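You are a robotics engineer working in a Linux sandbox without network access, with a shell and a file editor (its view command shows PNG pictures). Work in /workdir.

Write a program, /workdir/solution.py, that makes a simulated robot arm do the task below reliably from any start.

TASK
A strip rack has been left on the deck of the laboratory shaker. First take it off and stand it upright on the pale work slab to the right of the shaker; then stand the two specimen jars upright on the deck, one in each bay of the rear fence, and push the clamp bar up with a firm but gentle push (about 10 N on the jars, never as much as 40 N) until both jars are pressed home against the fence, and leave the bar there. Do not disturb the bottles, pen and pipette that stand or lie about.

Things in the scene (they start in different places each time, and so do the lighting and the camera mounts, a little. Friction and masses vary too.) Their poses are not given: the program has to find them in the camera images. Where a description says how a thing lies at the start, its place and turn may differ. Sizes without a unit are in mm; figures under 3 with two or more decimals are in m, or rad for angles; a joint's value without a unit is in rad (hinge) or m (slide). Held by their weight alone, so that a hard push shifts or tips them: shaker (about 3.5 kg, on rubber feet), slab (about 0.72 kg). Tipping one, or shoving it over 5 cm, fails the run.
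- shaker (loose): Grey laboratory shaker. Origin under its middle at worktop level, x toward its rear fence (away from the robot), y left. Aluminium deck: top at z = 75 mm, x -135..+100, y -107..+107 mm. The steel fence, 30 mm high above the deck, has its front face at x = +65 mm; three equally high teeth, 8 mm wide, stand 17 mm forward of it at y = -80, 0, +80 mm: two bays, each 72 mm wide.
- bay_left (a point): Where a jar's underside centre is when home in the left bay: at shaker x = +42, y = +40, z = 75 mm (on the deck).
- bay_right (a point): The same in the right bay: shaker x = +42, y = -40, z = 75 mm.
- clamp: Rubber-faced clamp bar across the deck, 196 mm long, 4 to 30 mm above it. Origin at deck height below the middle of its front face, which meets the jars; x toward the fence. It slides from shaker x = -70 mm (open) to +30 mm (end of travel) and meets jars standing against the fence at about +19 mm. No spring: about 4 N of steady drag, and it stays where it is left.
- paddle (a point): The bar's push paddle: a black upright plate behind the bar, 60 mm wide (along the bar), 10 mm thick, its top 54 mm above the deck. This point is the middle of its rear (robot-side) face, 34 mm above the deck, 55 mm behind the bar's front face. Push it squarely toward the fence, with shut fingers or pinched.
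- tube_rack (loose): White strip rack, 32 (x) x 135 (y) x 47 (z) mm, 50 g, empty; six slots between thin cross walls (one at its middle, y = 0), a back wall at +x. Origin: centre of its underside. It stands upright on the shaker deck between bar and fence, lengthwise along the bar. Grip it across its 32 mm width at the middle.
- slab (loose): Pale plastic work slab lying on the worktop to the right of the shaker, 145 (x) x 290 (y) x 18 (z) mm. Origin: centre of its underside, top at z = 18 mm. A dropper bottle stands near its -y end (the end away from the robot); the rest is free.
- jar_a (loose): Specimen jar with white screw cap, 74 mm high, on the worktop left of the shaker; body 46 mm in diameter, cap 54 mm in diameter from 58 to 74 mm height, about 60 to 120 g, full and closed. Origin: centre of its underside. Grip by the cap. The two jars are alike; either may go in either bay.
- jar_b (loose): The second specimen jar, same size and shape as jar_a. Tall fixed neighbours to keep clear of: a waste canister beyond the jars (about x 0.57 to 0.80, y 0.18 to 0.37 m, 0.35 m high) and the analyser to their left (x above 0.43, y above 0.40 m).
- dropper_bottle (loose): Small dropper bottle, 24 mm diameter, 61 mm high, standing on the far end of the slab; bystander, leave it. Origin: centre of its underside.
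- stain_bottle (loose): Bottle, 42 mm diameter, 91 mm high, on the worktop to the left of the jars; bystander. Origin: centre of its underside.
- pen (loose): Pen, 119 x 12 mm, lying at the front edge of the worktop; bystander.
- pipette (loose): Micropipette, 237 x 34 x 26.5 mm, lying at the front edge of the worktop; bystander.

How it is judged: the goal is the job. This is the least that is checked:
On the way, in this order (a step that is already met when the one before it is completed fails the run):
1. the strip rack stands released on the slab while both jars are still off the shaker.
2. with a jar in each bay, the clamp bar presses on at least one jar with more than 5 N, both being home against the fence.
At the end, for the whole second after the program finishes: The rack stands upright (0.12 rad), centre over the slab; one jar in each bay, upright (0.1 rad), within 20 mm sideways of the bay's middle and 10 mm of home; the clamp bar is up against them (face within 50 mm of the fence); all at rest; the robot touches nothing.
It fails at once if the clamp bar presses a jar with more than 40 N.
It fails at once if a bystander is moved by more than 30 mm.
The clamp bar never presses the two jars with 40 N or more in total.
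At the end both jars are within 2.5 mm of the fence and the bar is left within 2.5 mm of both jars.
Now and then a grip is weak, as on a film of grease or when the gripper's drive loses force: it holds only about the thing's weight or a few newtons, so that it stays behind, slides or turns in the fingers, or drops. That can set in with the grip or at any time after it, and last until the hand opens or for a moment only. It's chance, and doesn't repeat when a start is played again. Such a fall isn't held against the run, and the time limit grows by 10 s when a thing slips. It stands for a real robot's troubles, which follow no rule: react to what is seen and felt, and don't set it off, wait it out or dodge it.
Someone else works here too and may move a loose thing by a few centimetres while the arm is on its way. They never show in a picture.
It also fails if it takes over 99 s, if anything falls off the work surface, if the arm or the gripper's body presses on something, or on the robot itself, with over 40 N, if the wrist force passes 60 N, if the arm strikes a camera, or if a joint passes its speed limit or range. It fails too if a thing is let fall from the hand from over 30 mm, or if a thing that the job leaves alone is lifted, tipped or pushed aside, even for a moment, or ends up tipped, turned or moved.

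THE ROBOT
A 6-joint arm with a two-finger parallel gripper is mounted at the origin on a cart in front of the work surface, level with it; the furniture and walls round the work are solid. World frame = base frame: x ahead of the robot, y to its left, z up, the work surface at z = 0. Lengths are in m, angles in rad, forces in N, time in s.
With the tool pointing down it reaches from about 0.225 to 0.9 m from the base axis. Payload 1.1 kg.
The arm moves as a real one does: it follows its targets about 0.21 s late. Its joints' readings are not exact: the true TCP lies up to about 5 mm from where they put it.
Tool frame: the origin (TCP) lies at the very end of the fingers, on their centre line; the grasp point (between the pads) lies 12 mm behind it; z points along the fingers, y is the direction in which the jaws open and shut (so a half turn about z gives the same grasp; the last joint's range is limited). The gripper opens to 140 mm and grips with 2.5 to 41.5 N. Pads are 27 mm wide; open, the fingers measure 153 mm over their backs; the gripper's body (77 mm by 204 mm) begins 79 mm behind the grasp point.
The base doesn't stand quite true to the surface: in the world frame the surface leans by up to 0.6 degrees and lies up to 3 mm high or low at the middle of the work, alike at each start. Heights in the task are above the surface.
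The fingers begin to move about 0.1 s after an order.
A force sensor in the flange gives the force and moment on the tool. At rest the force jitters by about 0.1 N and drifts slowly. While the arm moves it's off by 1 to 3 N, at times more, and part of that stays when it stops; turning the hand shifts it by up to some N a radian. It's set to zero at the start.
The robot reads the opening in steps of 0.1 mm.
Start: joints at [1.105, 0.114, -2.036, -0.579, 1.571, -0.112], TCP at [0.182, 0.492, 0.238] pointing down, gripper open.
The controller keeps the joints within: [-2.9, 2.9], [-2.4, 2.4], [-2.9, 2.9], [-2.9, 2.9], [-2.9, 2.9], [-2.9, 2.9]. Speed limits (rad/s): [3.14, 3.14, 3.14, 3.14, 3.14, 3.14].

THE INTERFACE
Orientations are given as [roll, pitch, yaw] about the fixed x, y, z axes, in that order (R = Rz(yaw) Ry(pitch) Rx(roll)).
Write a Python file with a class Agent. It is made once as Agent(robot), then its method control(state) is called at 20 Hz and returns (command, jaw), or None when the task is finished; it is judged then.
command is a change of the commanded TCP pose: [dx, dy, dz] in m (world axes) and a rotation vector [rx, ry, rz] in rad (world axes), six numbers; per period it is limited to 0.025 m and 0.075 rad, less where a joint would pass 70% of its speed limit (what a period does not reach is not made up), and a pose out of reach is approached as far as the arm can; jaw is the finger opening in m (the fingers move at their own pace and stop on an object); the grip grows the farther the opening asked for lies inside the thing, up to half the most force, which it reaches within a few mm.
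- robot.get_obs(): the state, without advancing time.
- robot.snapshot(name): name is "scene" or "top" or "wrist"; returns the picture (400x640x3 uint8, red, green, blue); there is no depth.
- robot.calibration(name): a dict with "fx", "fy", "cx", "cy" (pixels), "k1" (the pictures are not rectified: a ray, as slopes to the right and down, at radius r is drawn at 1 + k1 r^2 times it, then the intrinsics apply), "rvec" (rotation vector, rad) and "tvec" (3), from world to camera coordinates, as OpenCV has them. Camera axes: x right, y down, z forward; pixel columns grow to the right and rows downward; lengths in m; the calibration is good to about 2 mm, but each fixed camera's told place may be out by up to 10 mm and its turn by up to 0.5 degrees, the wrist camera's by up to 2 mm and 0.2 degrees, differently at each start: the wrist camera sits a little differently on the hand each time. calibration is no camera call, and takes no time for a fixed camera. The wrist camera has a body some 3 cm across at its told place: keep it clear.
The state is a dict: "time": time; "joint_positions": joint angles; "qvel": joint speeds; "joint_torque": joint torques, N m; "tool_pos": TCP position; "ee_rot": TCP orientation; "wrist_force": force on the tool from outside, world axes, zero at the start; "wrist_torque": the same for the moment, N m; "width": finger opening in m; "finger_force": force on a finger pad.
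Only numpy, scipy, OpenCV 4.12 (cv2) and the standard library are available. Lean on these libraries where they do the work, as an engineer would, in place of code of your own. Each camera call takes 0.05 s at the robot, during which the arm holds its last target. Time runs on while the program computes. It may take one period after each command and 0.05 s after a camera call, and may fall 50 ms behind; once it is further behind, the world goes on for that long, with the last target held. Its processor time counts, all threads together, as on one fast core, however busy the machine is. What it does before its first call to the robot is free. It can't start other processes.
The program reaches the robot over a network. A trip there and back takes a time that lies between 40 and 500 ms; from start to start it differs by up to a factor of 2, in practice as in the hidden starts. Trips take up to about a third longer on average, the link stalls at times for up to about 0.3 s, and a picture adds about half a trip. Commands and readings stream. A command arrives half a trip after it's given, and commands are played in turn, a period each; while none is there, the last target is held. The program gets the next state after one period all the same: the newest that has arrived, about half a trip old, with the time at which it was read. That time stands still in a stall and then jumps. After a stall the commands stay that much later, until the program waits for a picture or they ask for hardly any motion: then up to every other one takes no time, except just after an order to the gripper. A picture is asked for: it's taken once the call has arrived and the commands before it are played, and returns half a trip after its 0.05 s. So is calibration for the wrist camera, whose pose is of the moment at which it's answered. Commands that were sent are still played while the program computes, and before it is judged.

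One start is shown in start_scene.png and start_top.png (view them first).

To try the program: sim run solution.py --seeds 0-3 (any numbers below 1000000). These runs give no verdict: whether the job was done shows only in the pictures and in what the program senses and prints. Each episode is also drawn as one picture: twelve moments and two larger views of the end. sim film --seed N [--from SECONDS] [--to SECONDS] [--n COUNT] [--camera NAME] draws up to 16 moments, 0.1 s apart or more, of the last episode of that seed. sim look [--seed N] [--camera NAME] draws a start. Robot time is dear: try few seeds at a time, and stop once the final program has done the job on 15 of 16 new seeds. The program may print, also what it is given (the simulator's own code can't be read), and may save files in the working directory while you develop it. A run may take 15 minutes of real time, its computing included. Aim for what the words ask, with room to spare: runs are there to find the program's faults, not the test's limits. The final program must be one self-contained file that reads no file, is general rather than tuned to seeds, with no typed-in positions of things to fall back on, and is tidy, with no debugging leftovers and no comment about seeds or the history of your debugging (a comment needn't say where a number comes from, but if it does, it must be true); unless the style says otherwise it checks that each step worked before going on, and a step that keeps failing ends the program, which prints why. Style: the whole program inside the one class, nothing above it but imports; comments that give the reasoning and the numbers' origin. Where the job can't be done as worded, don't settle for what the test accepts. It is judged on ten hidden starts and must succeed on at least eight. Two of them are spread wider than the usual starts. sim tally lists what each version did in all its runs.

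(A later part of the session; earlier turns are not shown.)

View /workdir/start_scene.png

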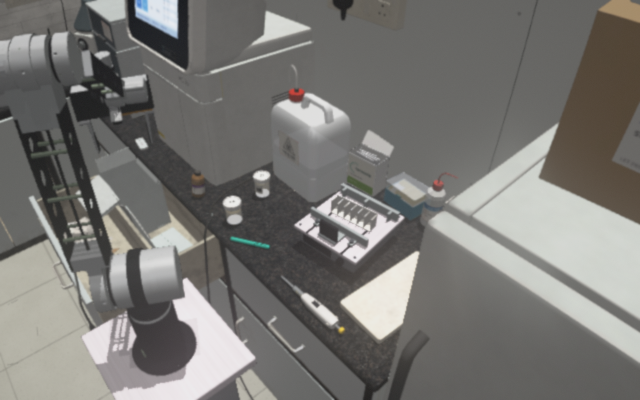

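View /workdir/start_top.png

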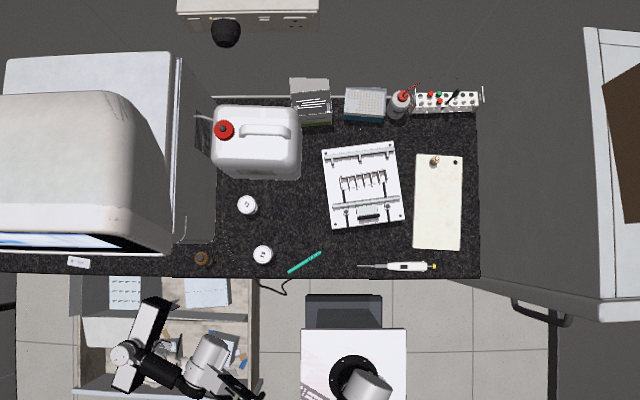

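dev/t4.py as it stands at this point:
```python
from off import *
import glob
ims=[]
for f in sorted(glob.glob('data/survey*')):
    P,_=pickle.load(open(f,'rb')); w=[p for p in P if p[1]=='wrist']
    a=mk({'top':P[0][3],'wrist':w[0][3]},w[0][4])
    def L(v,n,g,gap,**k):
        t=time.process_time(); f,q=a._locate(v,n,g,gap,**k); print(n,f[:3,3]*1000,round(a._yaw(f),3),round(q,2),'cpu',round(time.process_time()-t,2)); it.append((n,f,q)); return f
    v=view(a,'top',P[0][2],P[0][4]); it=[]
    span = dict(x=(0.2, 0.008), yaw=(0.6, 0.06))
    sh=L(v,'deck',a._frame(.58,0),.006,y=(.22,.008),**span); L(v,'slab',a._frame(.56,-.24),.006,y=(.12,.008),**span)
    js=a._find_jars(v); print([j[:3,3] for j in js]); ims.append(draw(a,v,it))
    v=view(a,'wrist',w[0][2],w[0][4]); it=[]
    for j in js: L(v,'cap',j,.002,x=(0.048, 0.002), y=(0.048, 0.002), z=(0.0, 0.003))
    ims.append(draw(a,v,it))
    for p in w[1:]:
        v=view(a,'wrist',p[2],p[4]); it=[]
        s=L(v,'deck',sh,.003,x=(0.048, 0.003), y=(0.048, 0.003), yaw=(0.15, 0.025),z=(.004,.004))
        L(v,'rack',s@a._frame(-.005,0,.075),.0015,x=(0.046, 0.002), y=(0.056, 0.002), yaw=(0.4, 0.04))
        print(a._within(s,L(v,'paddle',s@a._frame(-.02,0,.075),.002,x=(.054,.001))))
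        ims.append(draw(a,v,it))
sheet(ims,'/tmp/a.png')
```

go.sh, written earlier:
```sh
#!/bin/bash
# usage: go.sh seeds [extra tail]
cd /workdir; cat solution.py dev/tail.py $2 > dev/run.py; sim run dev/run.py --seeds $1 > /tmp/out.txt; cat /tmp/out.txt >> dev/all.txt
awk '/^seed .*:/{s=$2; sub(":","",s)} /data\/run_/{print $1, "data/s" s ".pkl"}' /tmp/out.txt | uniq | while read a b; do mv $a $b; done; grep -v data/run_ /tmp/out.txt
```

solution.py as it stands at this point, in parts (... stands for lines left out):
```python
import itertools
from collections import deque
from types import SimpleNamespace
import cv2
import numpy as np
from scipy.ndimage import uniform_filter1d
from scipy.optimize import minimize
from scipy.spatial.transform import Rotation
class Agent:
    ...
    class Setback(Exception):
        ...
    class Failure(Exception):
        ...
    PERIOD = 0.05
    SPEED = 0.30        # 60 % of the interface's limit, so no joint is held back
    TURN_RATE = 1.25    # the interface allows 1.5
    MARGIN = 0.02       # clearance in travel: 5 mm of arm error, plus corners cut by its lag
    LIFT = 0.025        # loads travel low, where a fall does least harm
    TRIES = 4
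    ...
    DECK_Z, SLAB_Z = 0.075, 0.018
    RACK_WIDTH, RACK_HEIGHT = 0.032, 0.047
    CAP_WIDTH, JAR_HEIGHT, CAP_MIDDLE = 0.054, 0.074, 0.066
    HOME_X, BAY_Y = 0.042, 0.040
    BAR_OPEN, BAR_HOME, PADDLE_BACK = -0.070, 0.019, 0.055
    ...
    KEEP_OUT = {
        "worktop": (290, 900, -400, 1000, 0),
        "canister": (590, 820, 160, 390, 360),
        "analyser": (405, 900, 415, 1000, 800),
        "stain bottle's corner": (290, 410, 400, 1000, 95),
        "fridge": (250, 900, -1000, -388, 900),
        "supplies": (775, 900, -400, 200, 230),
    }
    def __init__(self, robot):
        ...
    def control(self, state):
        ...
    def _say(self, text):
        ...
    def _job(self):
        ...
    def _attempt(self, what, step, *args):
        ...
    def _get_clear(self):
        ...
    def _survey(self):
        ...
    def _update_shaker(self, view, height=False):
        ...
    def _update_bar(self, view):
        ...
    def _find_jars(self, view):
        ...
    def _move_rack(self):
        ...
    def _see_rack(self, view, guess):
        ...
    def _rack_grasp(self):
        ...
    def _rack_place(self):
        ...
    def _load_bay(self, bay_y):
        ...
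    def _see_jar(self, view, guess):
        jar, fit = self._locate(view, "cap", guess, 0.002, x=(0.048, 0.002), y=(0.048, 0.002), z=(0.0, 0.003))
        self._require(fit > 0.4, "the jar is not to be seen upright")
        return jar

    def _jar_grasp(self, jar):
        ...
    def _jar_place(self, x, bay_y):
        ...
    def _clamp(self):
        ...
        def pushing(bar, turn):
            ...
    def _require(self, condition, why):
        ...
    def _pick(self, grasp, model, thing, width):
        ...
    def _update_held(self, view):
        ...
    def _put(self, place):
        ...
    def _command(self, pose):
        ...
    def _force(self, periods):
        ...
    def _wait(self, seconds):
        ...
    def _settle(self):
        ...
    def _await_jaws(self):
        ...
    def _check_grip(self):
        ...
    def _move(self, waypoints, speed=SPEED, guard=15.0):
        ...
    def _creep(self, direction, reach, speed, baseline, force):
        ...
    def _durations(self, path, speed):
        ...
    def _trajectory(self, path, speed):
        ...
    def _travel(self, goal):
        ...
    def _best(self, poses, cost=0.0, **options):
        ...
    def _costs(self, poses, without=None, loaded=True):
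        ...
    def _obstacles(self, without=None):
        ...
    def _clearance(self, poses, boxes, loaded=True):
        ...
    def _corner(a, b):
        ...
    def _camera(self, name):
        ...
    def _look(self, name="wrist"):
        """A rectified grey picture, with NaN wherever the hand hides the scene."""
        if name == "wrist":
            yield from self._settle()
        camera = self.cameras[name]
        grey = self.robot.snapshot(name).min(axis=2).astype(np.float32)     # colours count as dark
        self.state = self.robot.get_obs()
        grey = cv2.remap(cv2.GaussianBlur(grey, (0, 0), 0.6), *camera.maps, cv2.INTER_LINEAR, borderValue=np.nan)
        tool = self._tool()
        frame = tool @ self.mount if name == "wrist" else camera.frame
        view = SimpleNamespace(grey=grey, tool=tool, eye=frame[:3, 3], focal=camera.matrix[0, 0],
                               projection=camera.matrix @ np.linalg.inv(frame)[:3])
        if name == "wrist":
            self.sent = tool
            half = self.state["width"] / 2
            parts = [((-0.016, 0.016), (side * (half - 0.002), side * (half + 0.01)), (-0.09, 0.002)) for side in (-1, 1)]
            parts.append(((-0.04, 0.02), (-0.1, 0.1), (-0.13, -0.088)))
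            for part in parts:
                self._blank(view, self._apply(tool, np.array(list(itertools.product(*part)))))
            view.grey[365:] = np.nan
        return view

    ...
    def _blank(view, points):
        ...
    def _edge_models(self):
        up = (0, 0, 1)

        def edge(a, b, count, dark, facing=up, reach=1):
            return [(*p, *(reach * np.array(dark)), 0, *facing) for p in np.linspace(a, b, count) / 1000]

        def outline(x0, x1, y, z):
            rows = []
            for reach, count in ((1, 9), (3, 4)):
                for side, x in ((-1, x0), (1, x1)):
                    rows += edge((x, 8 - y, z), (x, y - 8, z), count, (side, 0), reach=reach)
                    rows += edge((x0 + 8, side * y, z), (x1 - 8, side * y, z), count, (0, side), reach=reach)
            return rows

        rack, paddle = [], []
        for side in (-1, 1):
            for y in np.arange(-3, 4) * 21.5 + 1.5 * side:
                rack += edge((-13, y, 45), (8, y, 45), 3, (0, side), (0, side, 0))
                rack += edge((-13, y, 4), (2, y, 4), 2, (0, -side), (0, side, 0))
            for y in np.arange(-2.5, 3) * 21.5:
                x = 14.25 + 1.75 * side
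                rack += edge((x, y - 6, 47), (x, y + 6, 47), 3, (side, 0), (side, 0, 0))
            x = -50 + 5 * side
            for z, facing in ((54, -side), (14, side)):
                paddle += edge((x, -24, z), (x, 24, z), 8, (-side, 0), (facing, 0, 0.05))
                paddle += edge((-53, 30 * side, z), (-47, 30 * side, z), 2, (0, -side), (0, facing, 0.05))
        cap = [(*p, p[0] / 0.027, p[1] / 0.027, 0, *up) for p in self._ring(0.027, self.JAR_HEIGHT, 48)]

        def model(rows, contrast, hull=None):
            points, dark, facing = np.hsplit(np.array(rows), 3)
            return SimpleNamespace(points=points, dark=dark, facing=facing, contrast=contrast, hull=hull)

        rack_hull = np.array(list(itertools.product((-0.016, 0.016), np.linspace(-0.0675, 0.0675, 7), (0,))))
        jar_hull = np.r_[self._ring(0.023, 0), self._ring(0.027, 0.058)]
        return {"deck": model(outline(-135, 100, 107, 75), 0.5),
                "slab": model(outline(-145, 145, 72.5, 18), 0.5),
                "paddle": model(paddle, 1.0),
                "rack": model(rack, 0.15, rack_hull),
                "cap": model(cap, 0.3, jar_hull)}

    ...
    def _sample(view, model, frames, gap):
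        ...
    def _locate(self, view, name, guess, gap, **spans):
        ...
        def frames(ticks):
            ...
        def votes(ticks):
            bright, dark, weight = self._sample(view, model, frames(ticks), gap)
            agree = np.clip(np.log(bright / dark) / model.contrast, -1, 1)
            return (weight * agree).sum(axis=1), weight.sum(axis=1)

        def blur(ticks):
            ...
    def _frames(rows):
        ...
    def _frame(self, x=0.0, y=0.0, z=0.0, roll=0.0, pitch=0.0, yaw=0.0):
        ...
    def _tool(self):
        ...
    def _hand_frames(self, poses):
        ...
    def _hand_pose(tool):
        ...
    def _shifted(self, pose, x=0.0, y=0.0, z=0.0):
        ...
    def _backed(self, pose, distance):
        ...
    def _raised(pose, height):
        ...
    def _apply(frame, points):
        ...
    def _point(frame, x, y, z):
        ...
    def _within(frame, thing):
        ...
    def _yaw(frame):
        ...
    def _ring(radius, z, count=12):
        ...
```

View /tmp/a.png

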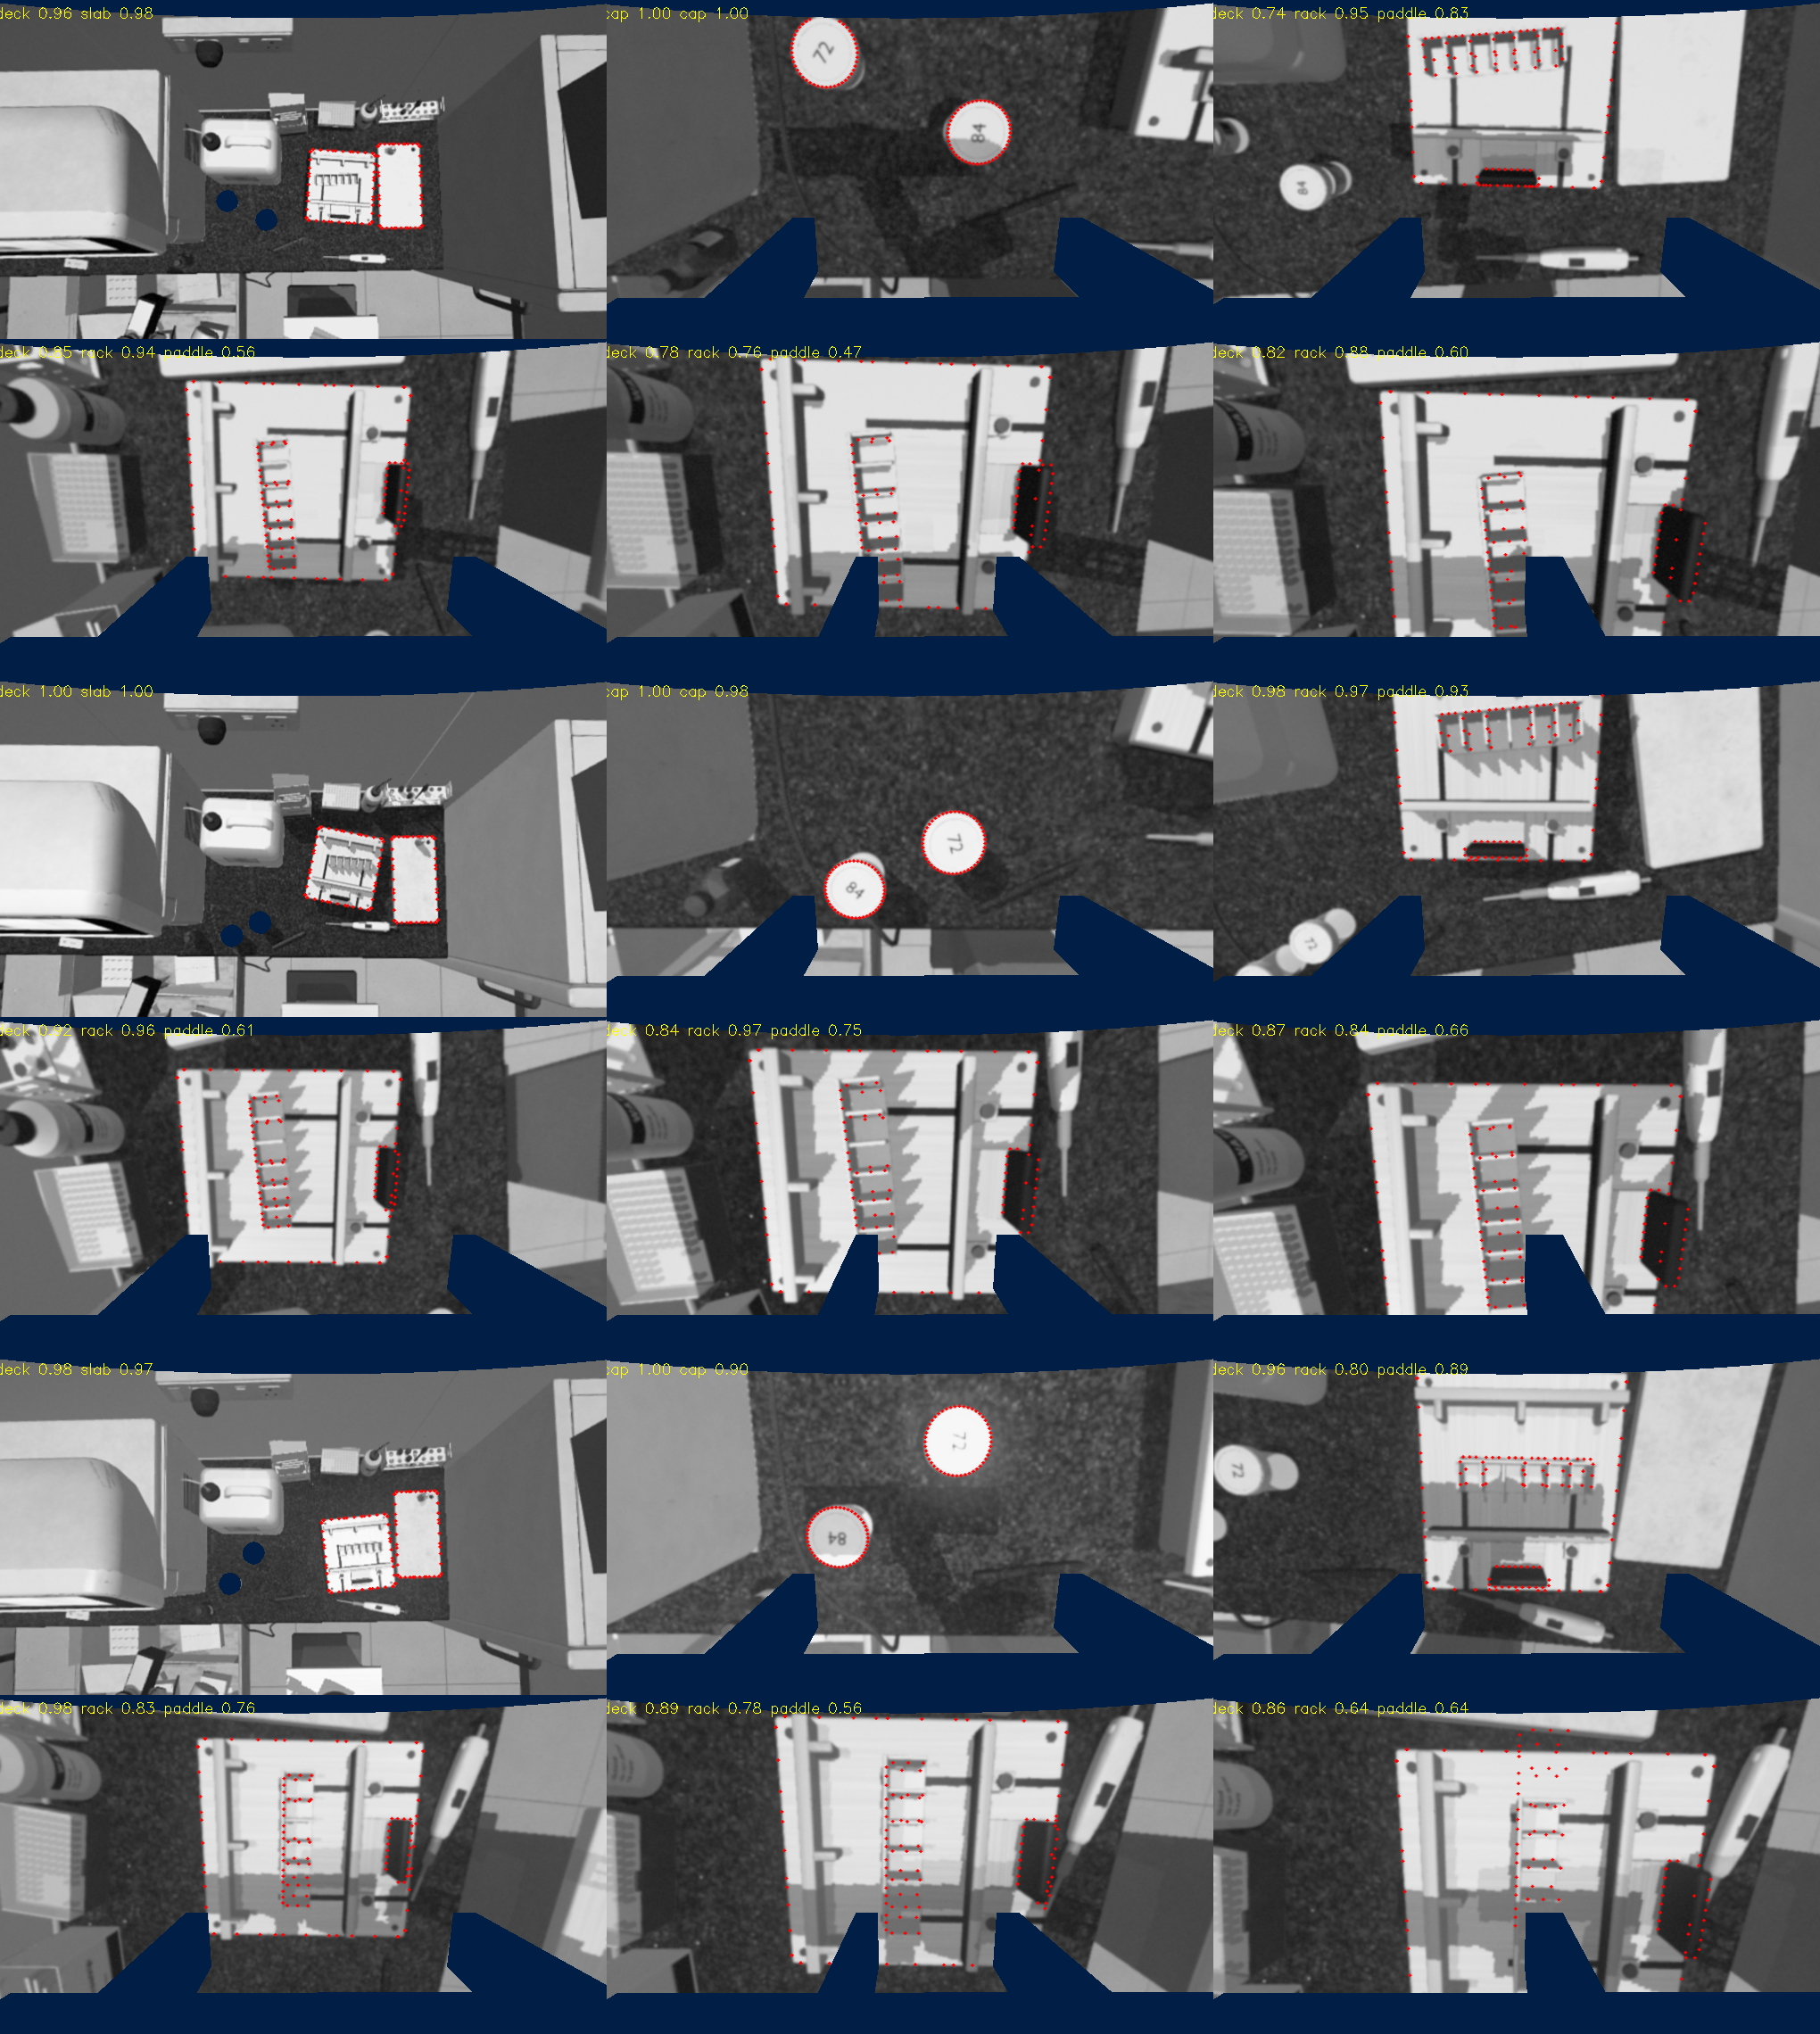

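```bash
cd /workdir; python3 - <<'E'
s=open('solution.py').read()
s=s.replace("""            return (weight * agree)""","""            agree[dark > model.darkest * view.white] = -0.7
            return (weight * agree)""")
s=s.replace("def model(rows, contrast, hull=None):","def model(rows, contrast, hull=None, darkest=np.inf):").replace("hull=hull)","hull=hull, darkest=darkest)")
s=s.replace("model(rack, 0.15, rack_hull)","model(rack, 0.12, rack_hull, 0.88)")
s=s.replace("focal=camera.matrix[0, 0],","focal=camera.matrix[0, 0], white=np.nanpercentile(grey[::4, ::4], 95),")
s=s.replace("self._ring(0.027, self.JAR_HEIGHT, 48)","self._ring(0.0265, self.JAR_HEIGHT, 48)").replace(", z=(0.0, 0.003))",")")
open('solution.py','w').write(s)
E
python3 dev/t4.py | grep rack; time dev/go.sh 11; python3 dev/off.py 11
```

View /tmp/a.png

```text
rack [602.0759 -25.8958  72.7165] 0.012 0.96 cpu 0.54
rack [600.6462 -26.6685  71.7108] 0.01 0.93 cpu 0.51
rack [601.1105 -25.834   70.5692] 0.006 0.75 cpu 0.5
rack [601.0039 -27.5566  71.1868] 0.01 0.88 cpu 0.49
rack [602.5928 -57.4934  71.6197] -0.096 0.98 cpu 0.53
rack [603.8449 -55.0931  71.8142] -0.096 0.97 cpu 0.5
rack [604.2373 -55.1567  71.2595] -0.099 0.98 cpu 0.52
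rack [604.4751 -55.2683  70.584 ] -0.097 0.84 cpu 0.5
rack [538.6966 -87.6721  73.4025] 0.079 0.92 cpu 0.51
rack [537.1903 -86.2299  73.5039] 0.081 0.83 cpu 0.51
rack [537.2599 -85.9104  72.745 ] 0.078 0.8 cpu 0.52
rack [535.7398 -65.3942  73.1839] 0.084 0.7 cpu 0.49
seed 11: ran (60.42 s, 1.49 s of it while the program computed)
  peaks (forces smoothed over 0.04 s; joint_speed as a share of its limit): {'wrist_N': 22.55, 'joint_speed': 0.3}
  printed:
    [ 15.6 s] the rack stands on the slab
    [ 30.3 s] a jar stands in its bay, 2 mm from home and 1 mm off the middle
    [ 46.0 s] a jar stands in its bay, 6 mm from home and 0 mm off the middle
    [ 56.4 s] pressed with 12.7 N
    [ 58.9 s] bar 0.019250000000000014, [array([ 0.0451, -0.0448,  0.0852]), array([0.0428, 0.0411, 0.0684])]
    [ 58.9 s] job done
seed 11 drawn, picture: /workdir/pics/film_5_11.png
1 run
0.3 pic0 deck fit 1.00 at [597.4 -43.4   0. ] rpy [ 0.     0.    -0.187] d [ 17.4 -43.4   0. ] cpu 0.13
0.3 pic0 slab fit 1.00 at [ 552.8 -281.4    0. ] rpy [0.    0.    0.024] d [ -7.2 -41.4   0. ] cpu 0.07
0.3 pic0 cap fit 1.00 at [402.4 227.3   0. ] rpy [0. 0. 0.] d [-77.6 -12.7   0. ] cpu 0.02
0.3 pic0 cap fit 1.00 at [360.2 315.1   0. ] rpy [0. 0. 0.] d [-119.8   75.1    0. ] cpu 0.02
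0.3    move [0.182 0.492 0.238 1.217 0.   ] [0.459 0.074 0.24  1.217 0.   ] [ 0.552 -0.065  0.24   1.383  0.   ] [ 0.552 -0.065  0.24   1.383  0.   ]
4.0 pic1 deck fit 0.96 at [607.7 -47.1  -2.2] rpy [ 0.     0.    -0.182] d [10.3 -3.7 -2.2] cpu 0.10
4.0 pic1 paddle fit 0.90 at [541.9 -35.   72.8] rpy [ 0.     0.    -0.182] d [-46.2   8.5   0. ] cpu 0.00
4.0 pic1 rack fit 0.93 at [605.5 -58.9  72.8] rpy [ 0.     0.    -0.095] d [  2.6 -12.7   0. ] cpu 0.17
4.0    move [ 0.552 -0.065  0.24   1.383  0.   ] [ 0.565 -0.064  0.24   1.407  0.   ] [ 0.605 -0.059  0.155  1.476  0.   ] [ 0.605 -0.059  0.155  1.476  0.   ]
5.7 pic2 rack fit 0.86 at [605.5 -58.4  72.8] rpy [ 0.     0.    -0.094] d [0.  0.5 0. ] cpu 0.01
5.7    move [ 0.605 -0.058  0.157  1.477  0.   ] [ 0.605 -0.058  0.107  1.477  0.   ]
7.6    move [ 0.605 -0.058  0.132  1.477  0.   ]
8.9 pic3 rack fit 0.87 at [605.7 -57.9  99.6] rpy [ 0.     0.001 -0.094] d [0.5 0.5 2.2] cpu 0.01
8.9    move [ 0.605 -0.058  0.132  1.477  0.   ] [ 0.574 -0.157  0.192  0.75   0.   ] [ 0.542 -0.255  0.072  0.024  0.   ] [ 0.542 -0.255  0.072  0.024  0.   ]
11.3 pic4 rack fit 0.72 at [ 542.5 -255.5   40.7] rpy [ 0.    -0.001 -1.547] d [-0.3  0.  -0.8] cpu 0.01
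11.3 pic4 slab fit 1.00 at [ 530.1 -283.8   -2.2] rpy [0.   0.   0.02] d [-33.    1.4   0. ] cpu 0.03
11.3    move [ 0.509 -0.254  0.072  0.02   0.   ] [ 0.509 -0.254  0.053  0.02   0.   ]
14.0    move [ 0.509 -0.254  0.115  0.02   0.   ]
15.6 pic5 rack fit 0.75 at [ 510.5 -255.5   18.7] rpy [ 0.002 -0.002 -1.548] d [ 0.5 -0.7  0. ] cpu 0.01
15.6 ** the rack stands on the slab
15.8 pic6 cap fit 1.00 at [402.4 227.2   0. ] rpy [0. 0. 0.] d [-77.6 -12.8   0. ] cpu 0.02
15.8 pic6 cap fit 1.00 at [360.2 315.1   0. ] rpy [0. 0. 0.] d [-119.8   75.1    0. ] cpu 0.02
15.8    move [ 0.509 -0.254  0.115  0.02   0.   ] [ 0.435 -0.135  0.115  0.02   0.   ] [ 0.413  0.223  0.109 -0.209  0.   ] [ 0.413  0.223  0.109 -0.209 -0.   ]
18.9 pic7 cap fit 0.88 at [412.9 225.8  -2.2] rpy [0. 0. 0.] d [0.1 2.3 0. ] cpu 0.01
18.9    move [ 0.413  0.226  0.094 -0.314 -0.   ] [ 0.413  0.226  0.044 -0.314 -0.   ]
20.9    move [ 0.413  0.226  0.069 -0.314  0.   ]
22.2 pic8 cap fit 0.48 at [422.9 231.1  15.1] rpy [-0.     0.001 -0.   ] d [10.2  5.2 -7.4] cpu 0.01
22.2    move [ 0.413  0.226  0.069 -0.314  0.   ] [ 0.457  0.146  0.181 -0.314  0.   ] [ 0.591 -0.093  0.181 -0.14   0.   ] [ 0.591 -0.093  0.151 -0.14   0.   ]
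24.9 pic9 cap fit 0.99 at [593.9 -92.8 113.1] rpy [-0.    -0.001  0.175] d [-6.8 -6.7 14.7] cpu 0.01
24.9 pic9 deck fit 1.00 at [604.  -46.6  -2.2] rpy [ 0.     0.    -0.185] d [-3.7  0.5  0. ] cpu 0.04
24.9    move [ 0.629 -0.093  0.151 -0.14   0.   ] [ 0.629 -0.093  0.117 -0.14   0.   ]
28.9    move [ 0.629 -0.093  0.18  -0.14   0.   ]
30.3 pic10 cap fit 0.45 at [636.6 -92.4  82.9] rpy [-0.007 -0.015  0.174] d [ 0.   1.5 -0. ] cpu 0.01
30.3 ** a jar stands in its bay, 2 mm from home and 1 mm off the middle
30.5 pic11 cap fit 1.00 at [360.2 315.1   0. ] rpy [0. 0. 0.] d [-119.8   75.1    0. ] cpu 0.02
30.5 pic11 cap fit 0.56 at [365.5 380.4   0. ] rpy [0. 0. 0.] d [-114.5  140.4    0. ] cpu 0.02
30.5    move [ 0.629 -0.093  0.18  -0.14   0.   ] [ 0.514  0.008  0.18  -0.14   0.   ] [0.37  0.311 0.109 0.419 0.   ] [ 0.37   0.311  0.109  0.419 -0.   ]
33.4 pic12 cap fit 0.90 at [371.8 313.9  -2.2] rpy [0. 0. 0.] d [1.3 2.5 0. ] cpu 0.01
33.4    move [ 0.372  0.314  0.094  0.419 -0.   ] [ 0.372  0.314  0.044  0.419 -0.   ]
35.5    move [0.372 0.314 0.069 0.419 0.   ]
36.8 pic13 cap fit 0.46 at [374.1 317.9  -8.5] rpy [-0.     0.001  0.   ] d [  2.8   3.7 -31. ] cpu 0.01
36.8    move [0.372 0.314 0.069 0.419 0.   ] [ 0.45   0.076  0.235 -1.021  0.   ] [ 0.609 -0.003  0.235 -1.501  0.   ] [ 0.609 -0.003  0.175 -1.501  0.   ]
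40.0 pic14 cap fit 0.91 at [608.9  -0.  119.7] rpy [ 0.001  0.    -1.921] d [-2.7  7.3 21.3] cpu 0.01
40.0 pic14 deck fit 0.70 at [605.4 -43.9  -2.2] rpy [ 0.     0.    -0.186] d [1.3 2.7 0. ] cpu 0.04
40.0    move [ 0.647 -0.014  0.175 -1.501  0.   ] [ 0.647 -0.014  0.133 -1.501  0.   ]
44.4    move [ 0.647 -0.014  0.185 -1.501  0.   ]
46.0 pic15 cap fit 0.64 at [648.6 -11.1  66.2] rpy [ 0.004  0.001 -1.921] d [-0.   0.1 -0. ] cpu 0.01
46.0 ** a jar stands in its bay, 6 mm from home and 0 mm off the middle
46.0    move [ 0.647 -0.014  0.185 -1.501  0.   ] [ 0.607 -0.016  0.185 -1.629  0.   ] [ 0.467 -0.018  0.159 -1.757  0.   ] [ 0.467 -0.018  0.159 -1.757  0.   ]
47.8 pic16 deck fit 0.86 at [606.7 -42.4  -2.2] rpy [ 0.     0.    -0.185] d [1.4 1.4 0. ] cpu 0.04
47.8 pic16 paddle fit 0.86 at [539.7 -29.9  72.8] rpy [ 0.     0.    -0.185] d [-47.4   8.9   0. ] cpu 0.00
47.8    move [ 0.467 -0.016  0.149 -1.756  0.   ] [ 0.467 -0.016  0.099 -1.756  0.   ]
49.3    move [ 0.553 -0.032  0.099 -1.756  0.   ]
51.8    move [ 0.559 -0.034  0.099 -1.756  0.   ]
56.4 ** pressed with 12.7 N
56.7    move [ 0.554 -0.033  0.099 -1.756 -0.   ]
57.2    move [ 0.554 -0.033  0.179 -1.756 -0.   ] [ 0.584 -0.038  0.199 -1.756 -0.   ]
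58.9 pic17 deck fit 0.98 at [606.6 -43.1  -2.2] rpy [ 0.     0.    -0.189] d [-0.2 -0.6  0. ] cpu 0.04
58.9 pic17 paddle fit 0.97 at [625.5 -46.7  72.8] rpy [ 0.     0.    -0.189] d [38.6 -7.4  0. ] cpu 0.00
58.9 pic17 cap fit 0.68 at [642.4 -95.5  83. ] rpy [-0.007 -0.015  0.174] d [ 5.8 -3.1  0.1] cpu 0.01
58.9 pic17 cap fit 0.75 at [656.3 -10.7  66.2] rpy [ 0.004  0.001 -1.921] d [7.8 0.4 0. ] cpu 0.01
58.9 ** bar 0.019250000000000014, [array([ 0.0451, -0.0448,  0.0852]), array([0.0428, 0.0411, 0.0684])]
58.9 ** job done

real	0m51.682s
user	0m0.034s
sys	0m0.012s
```

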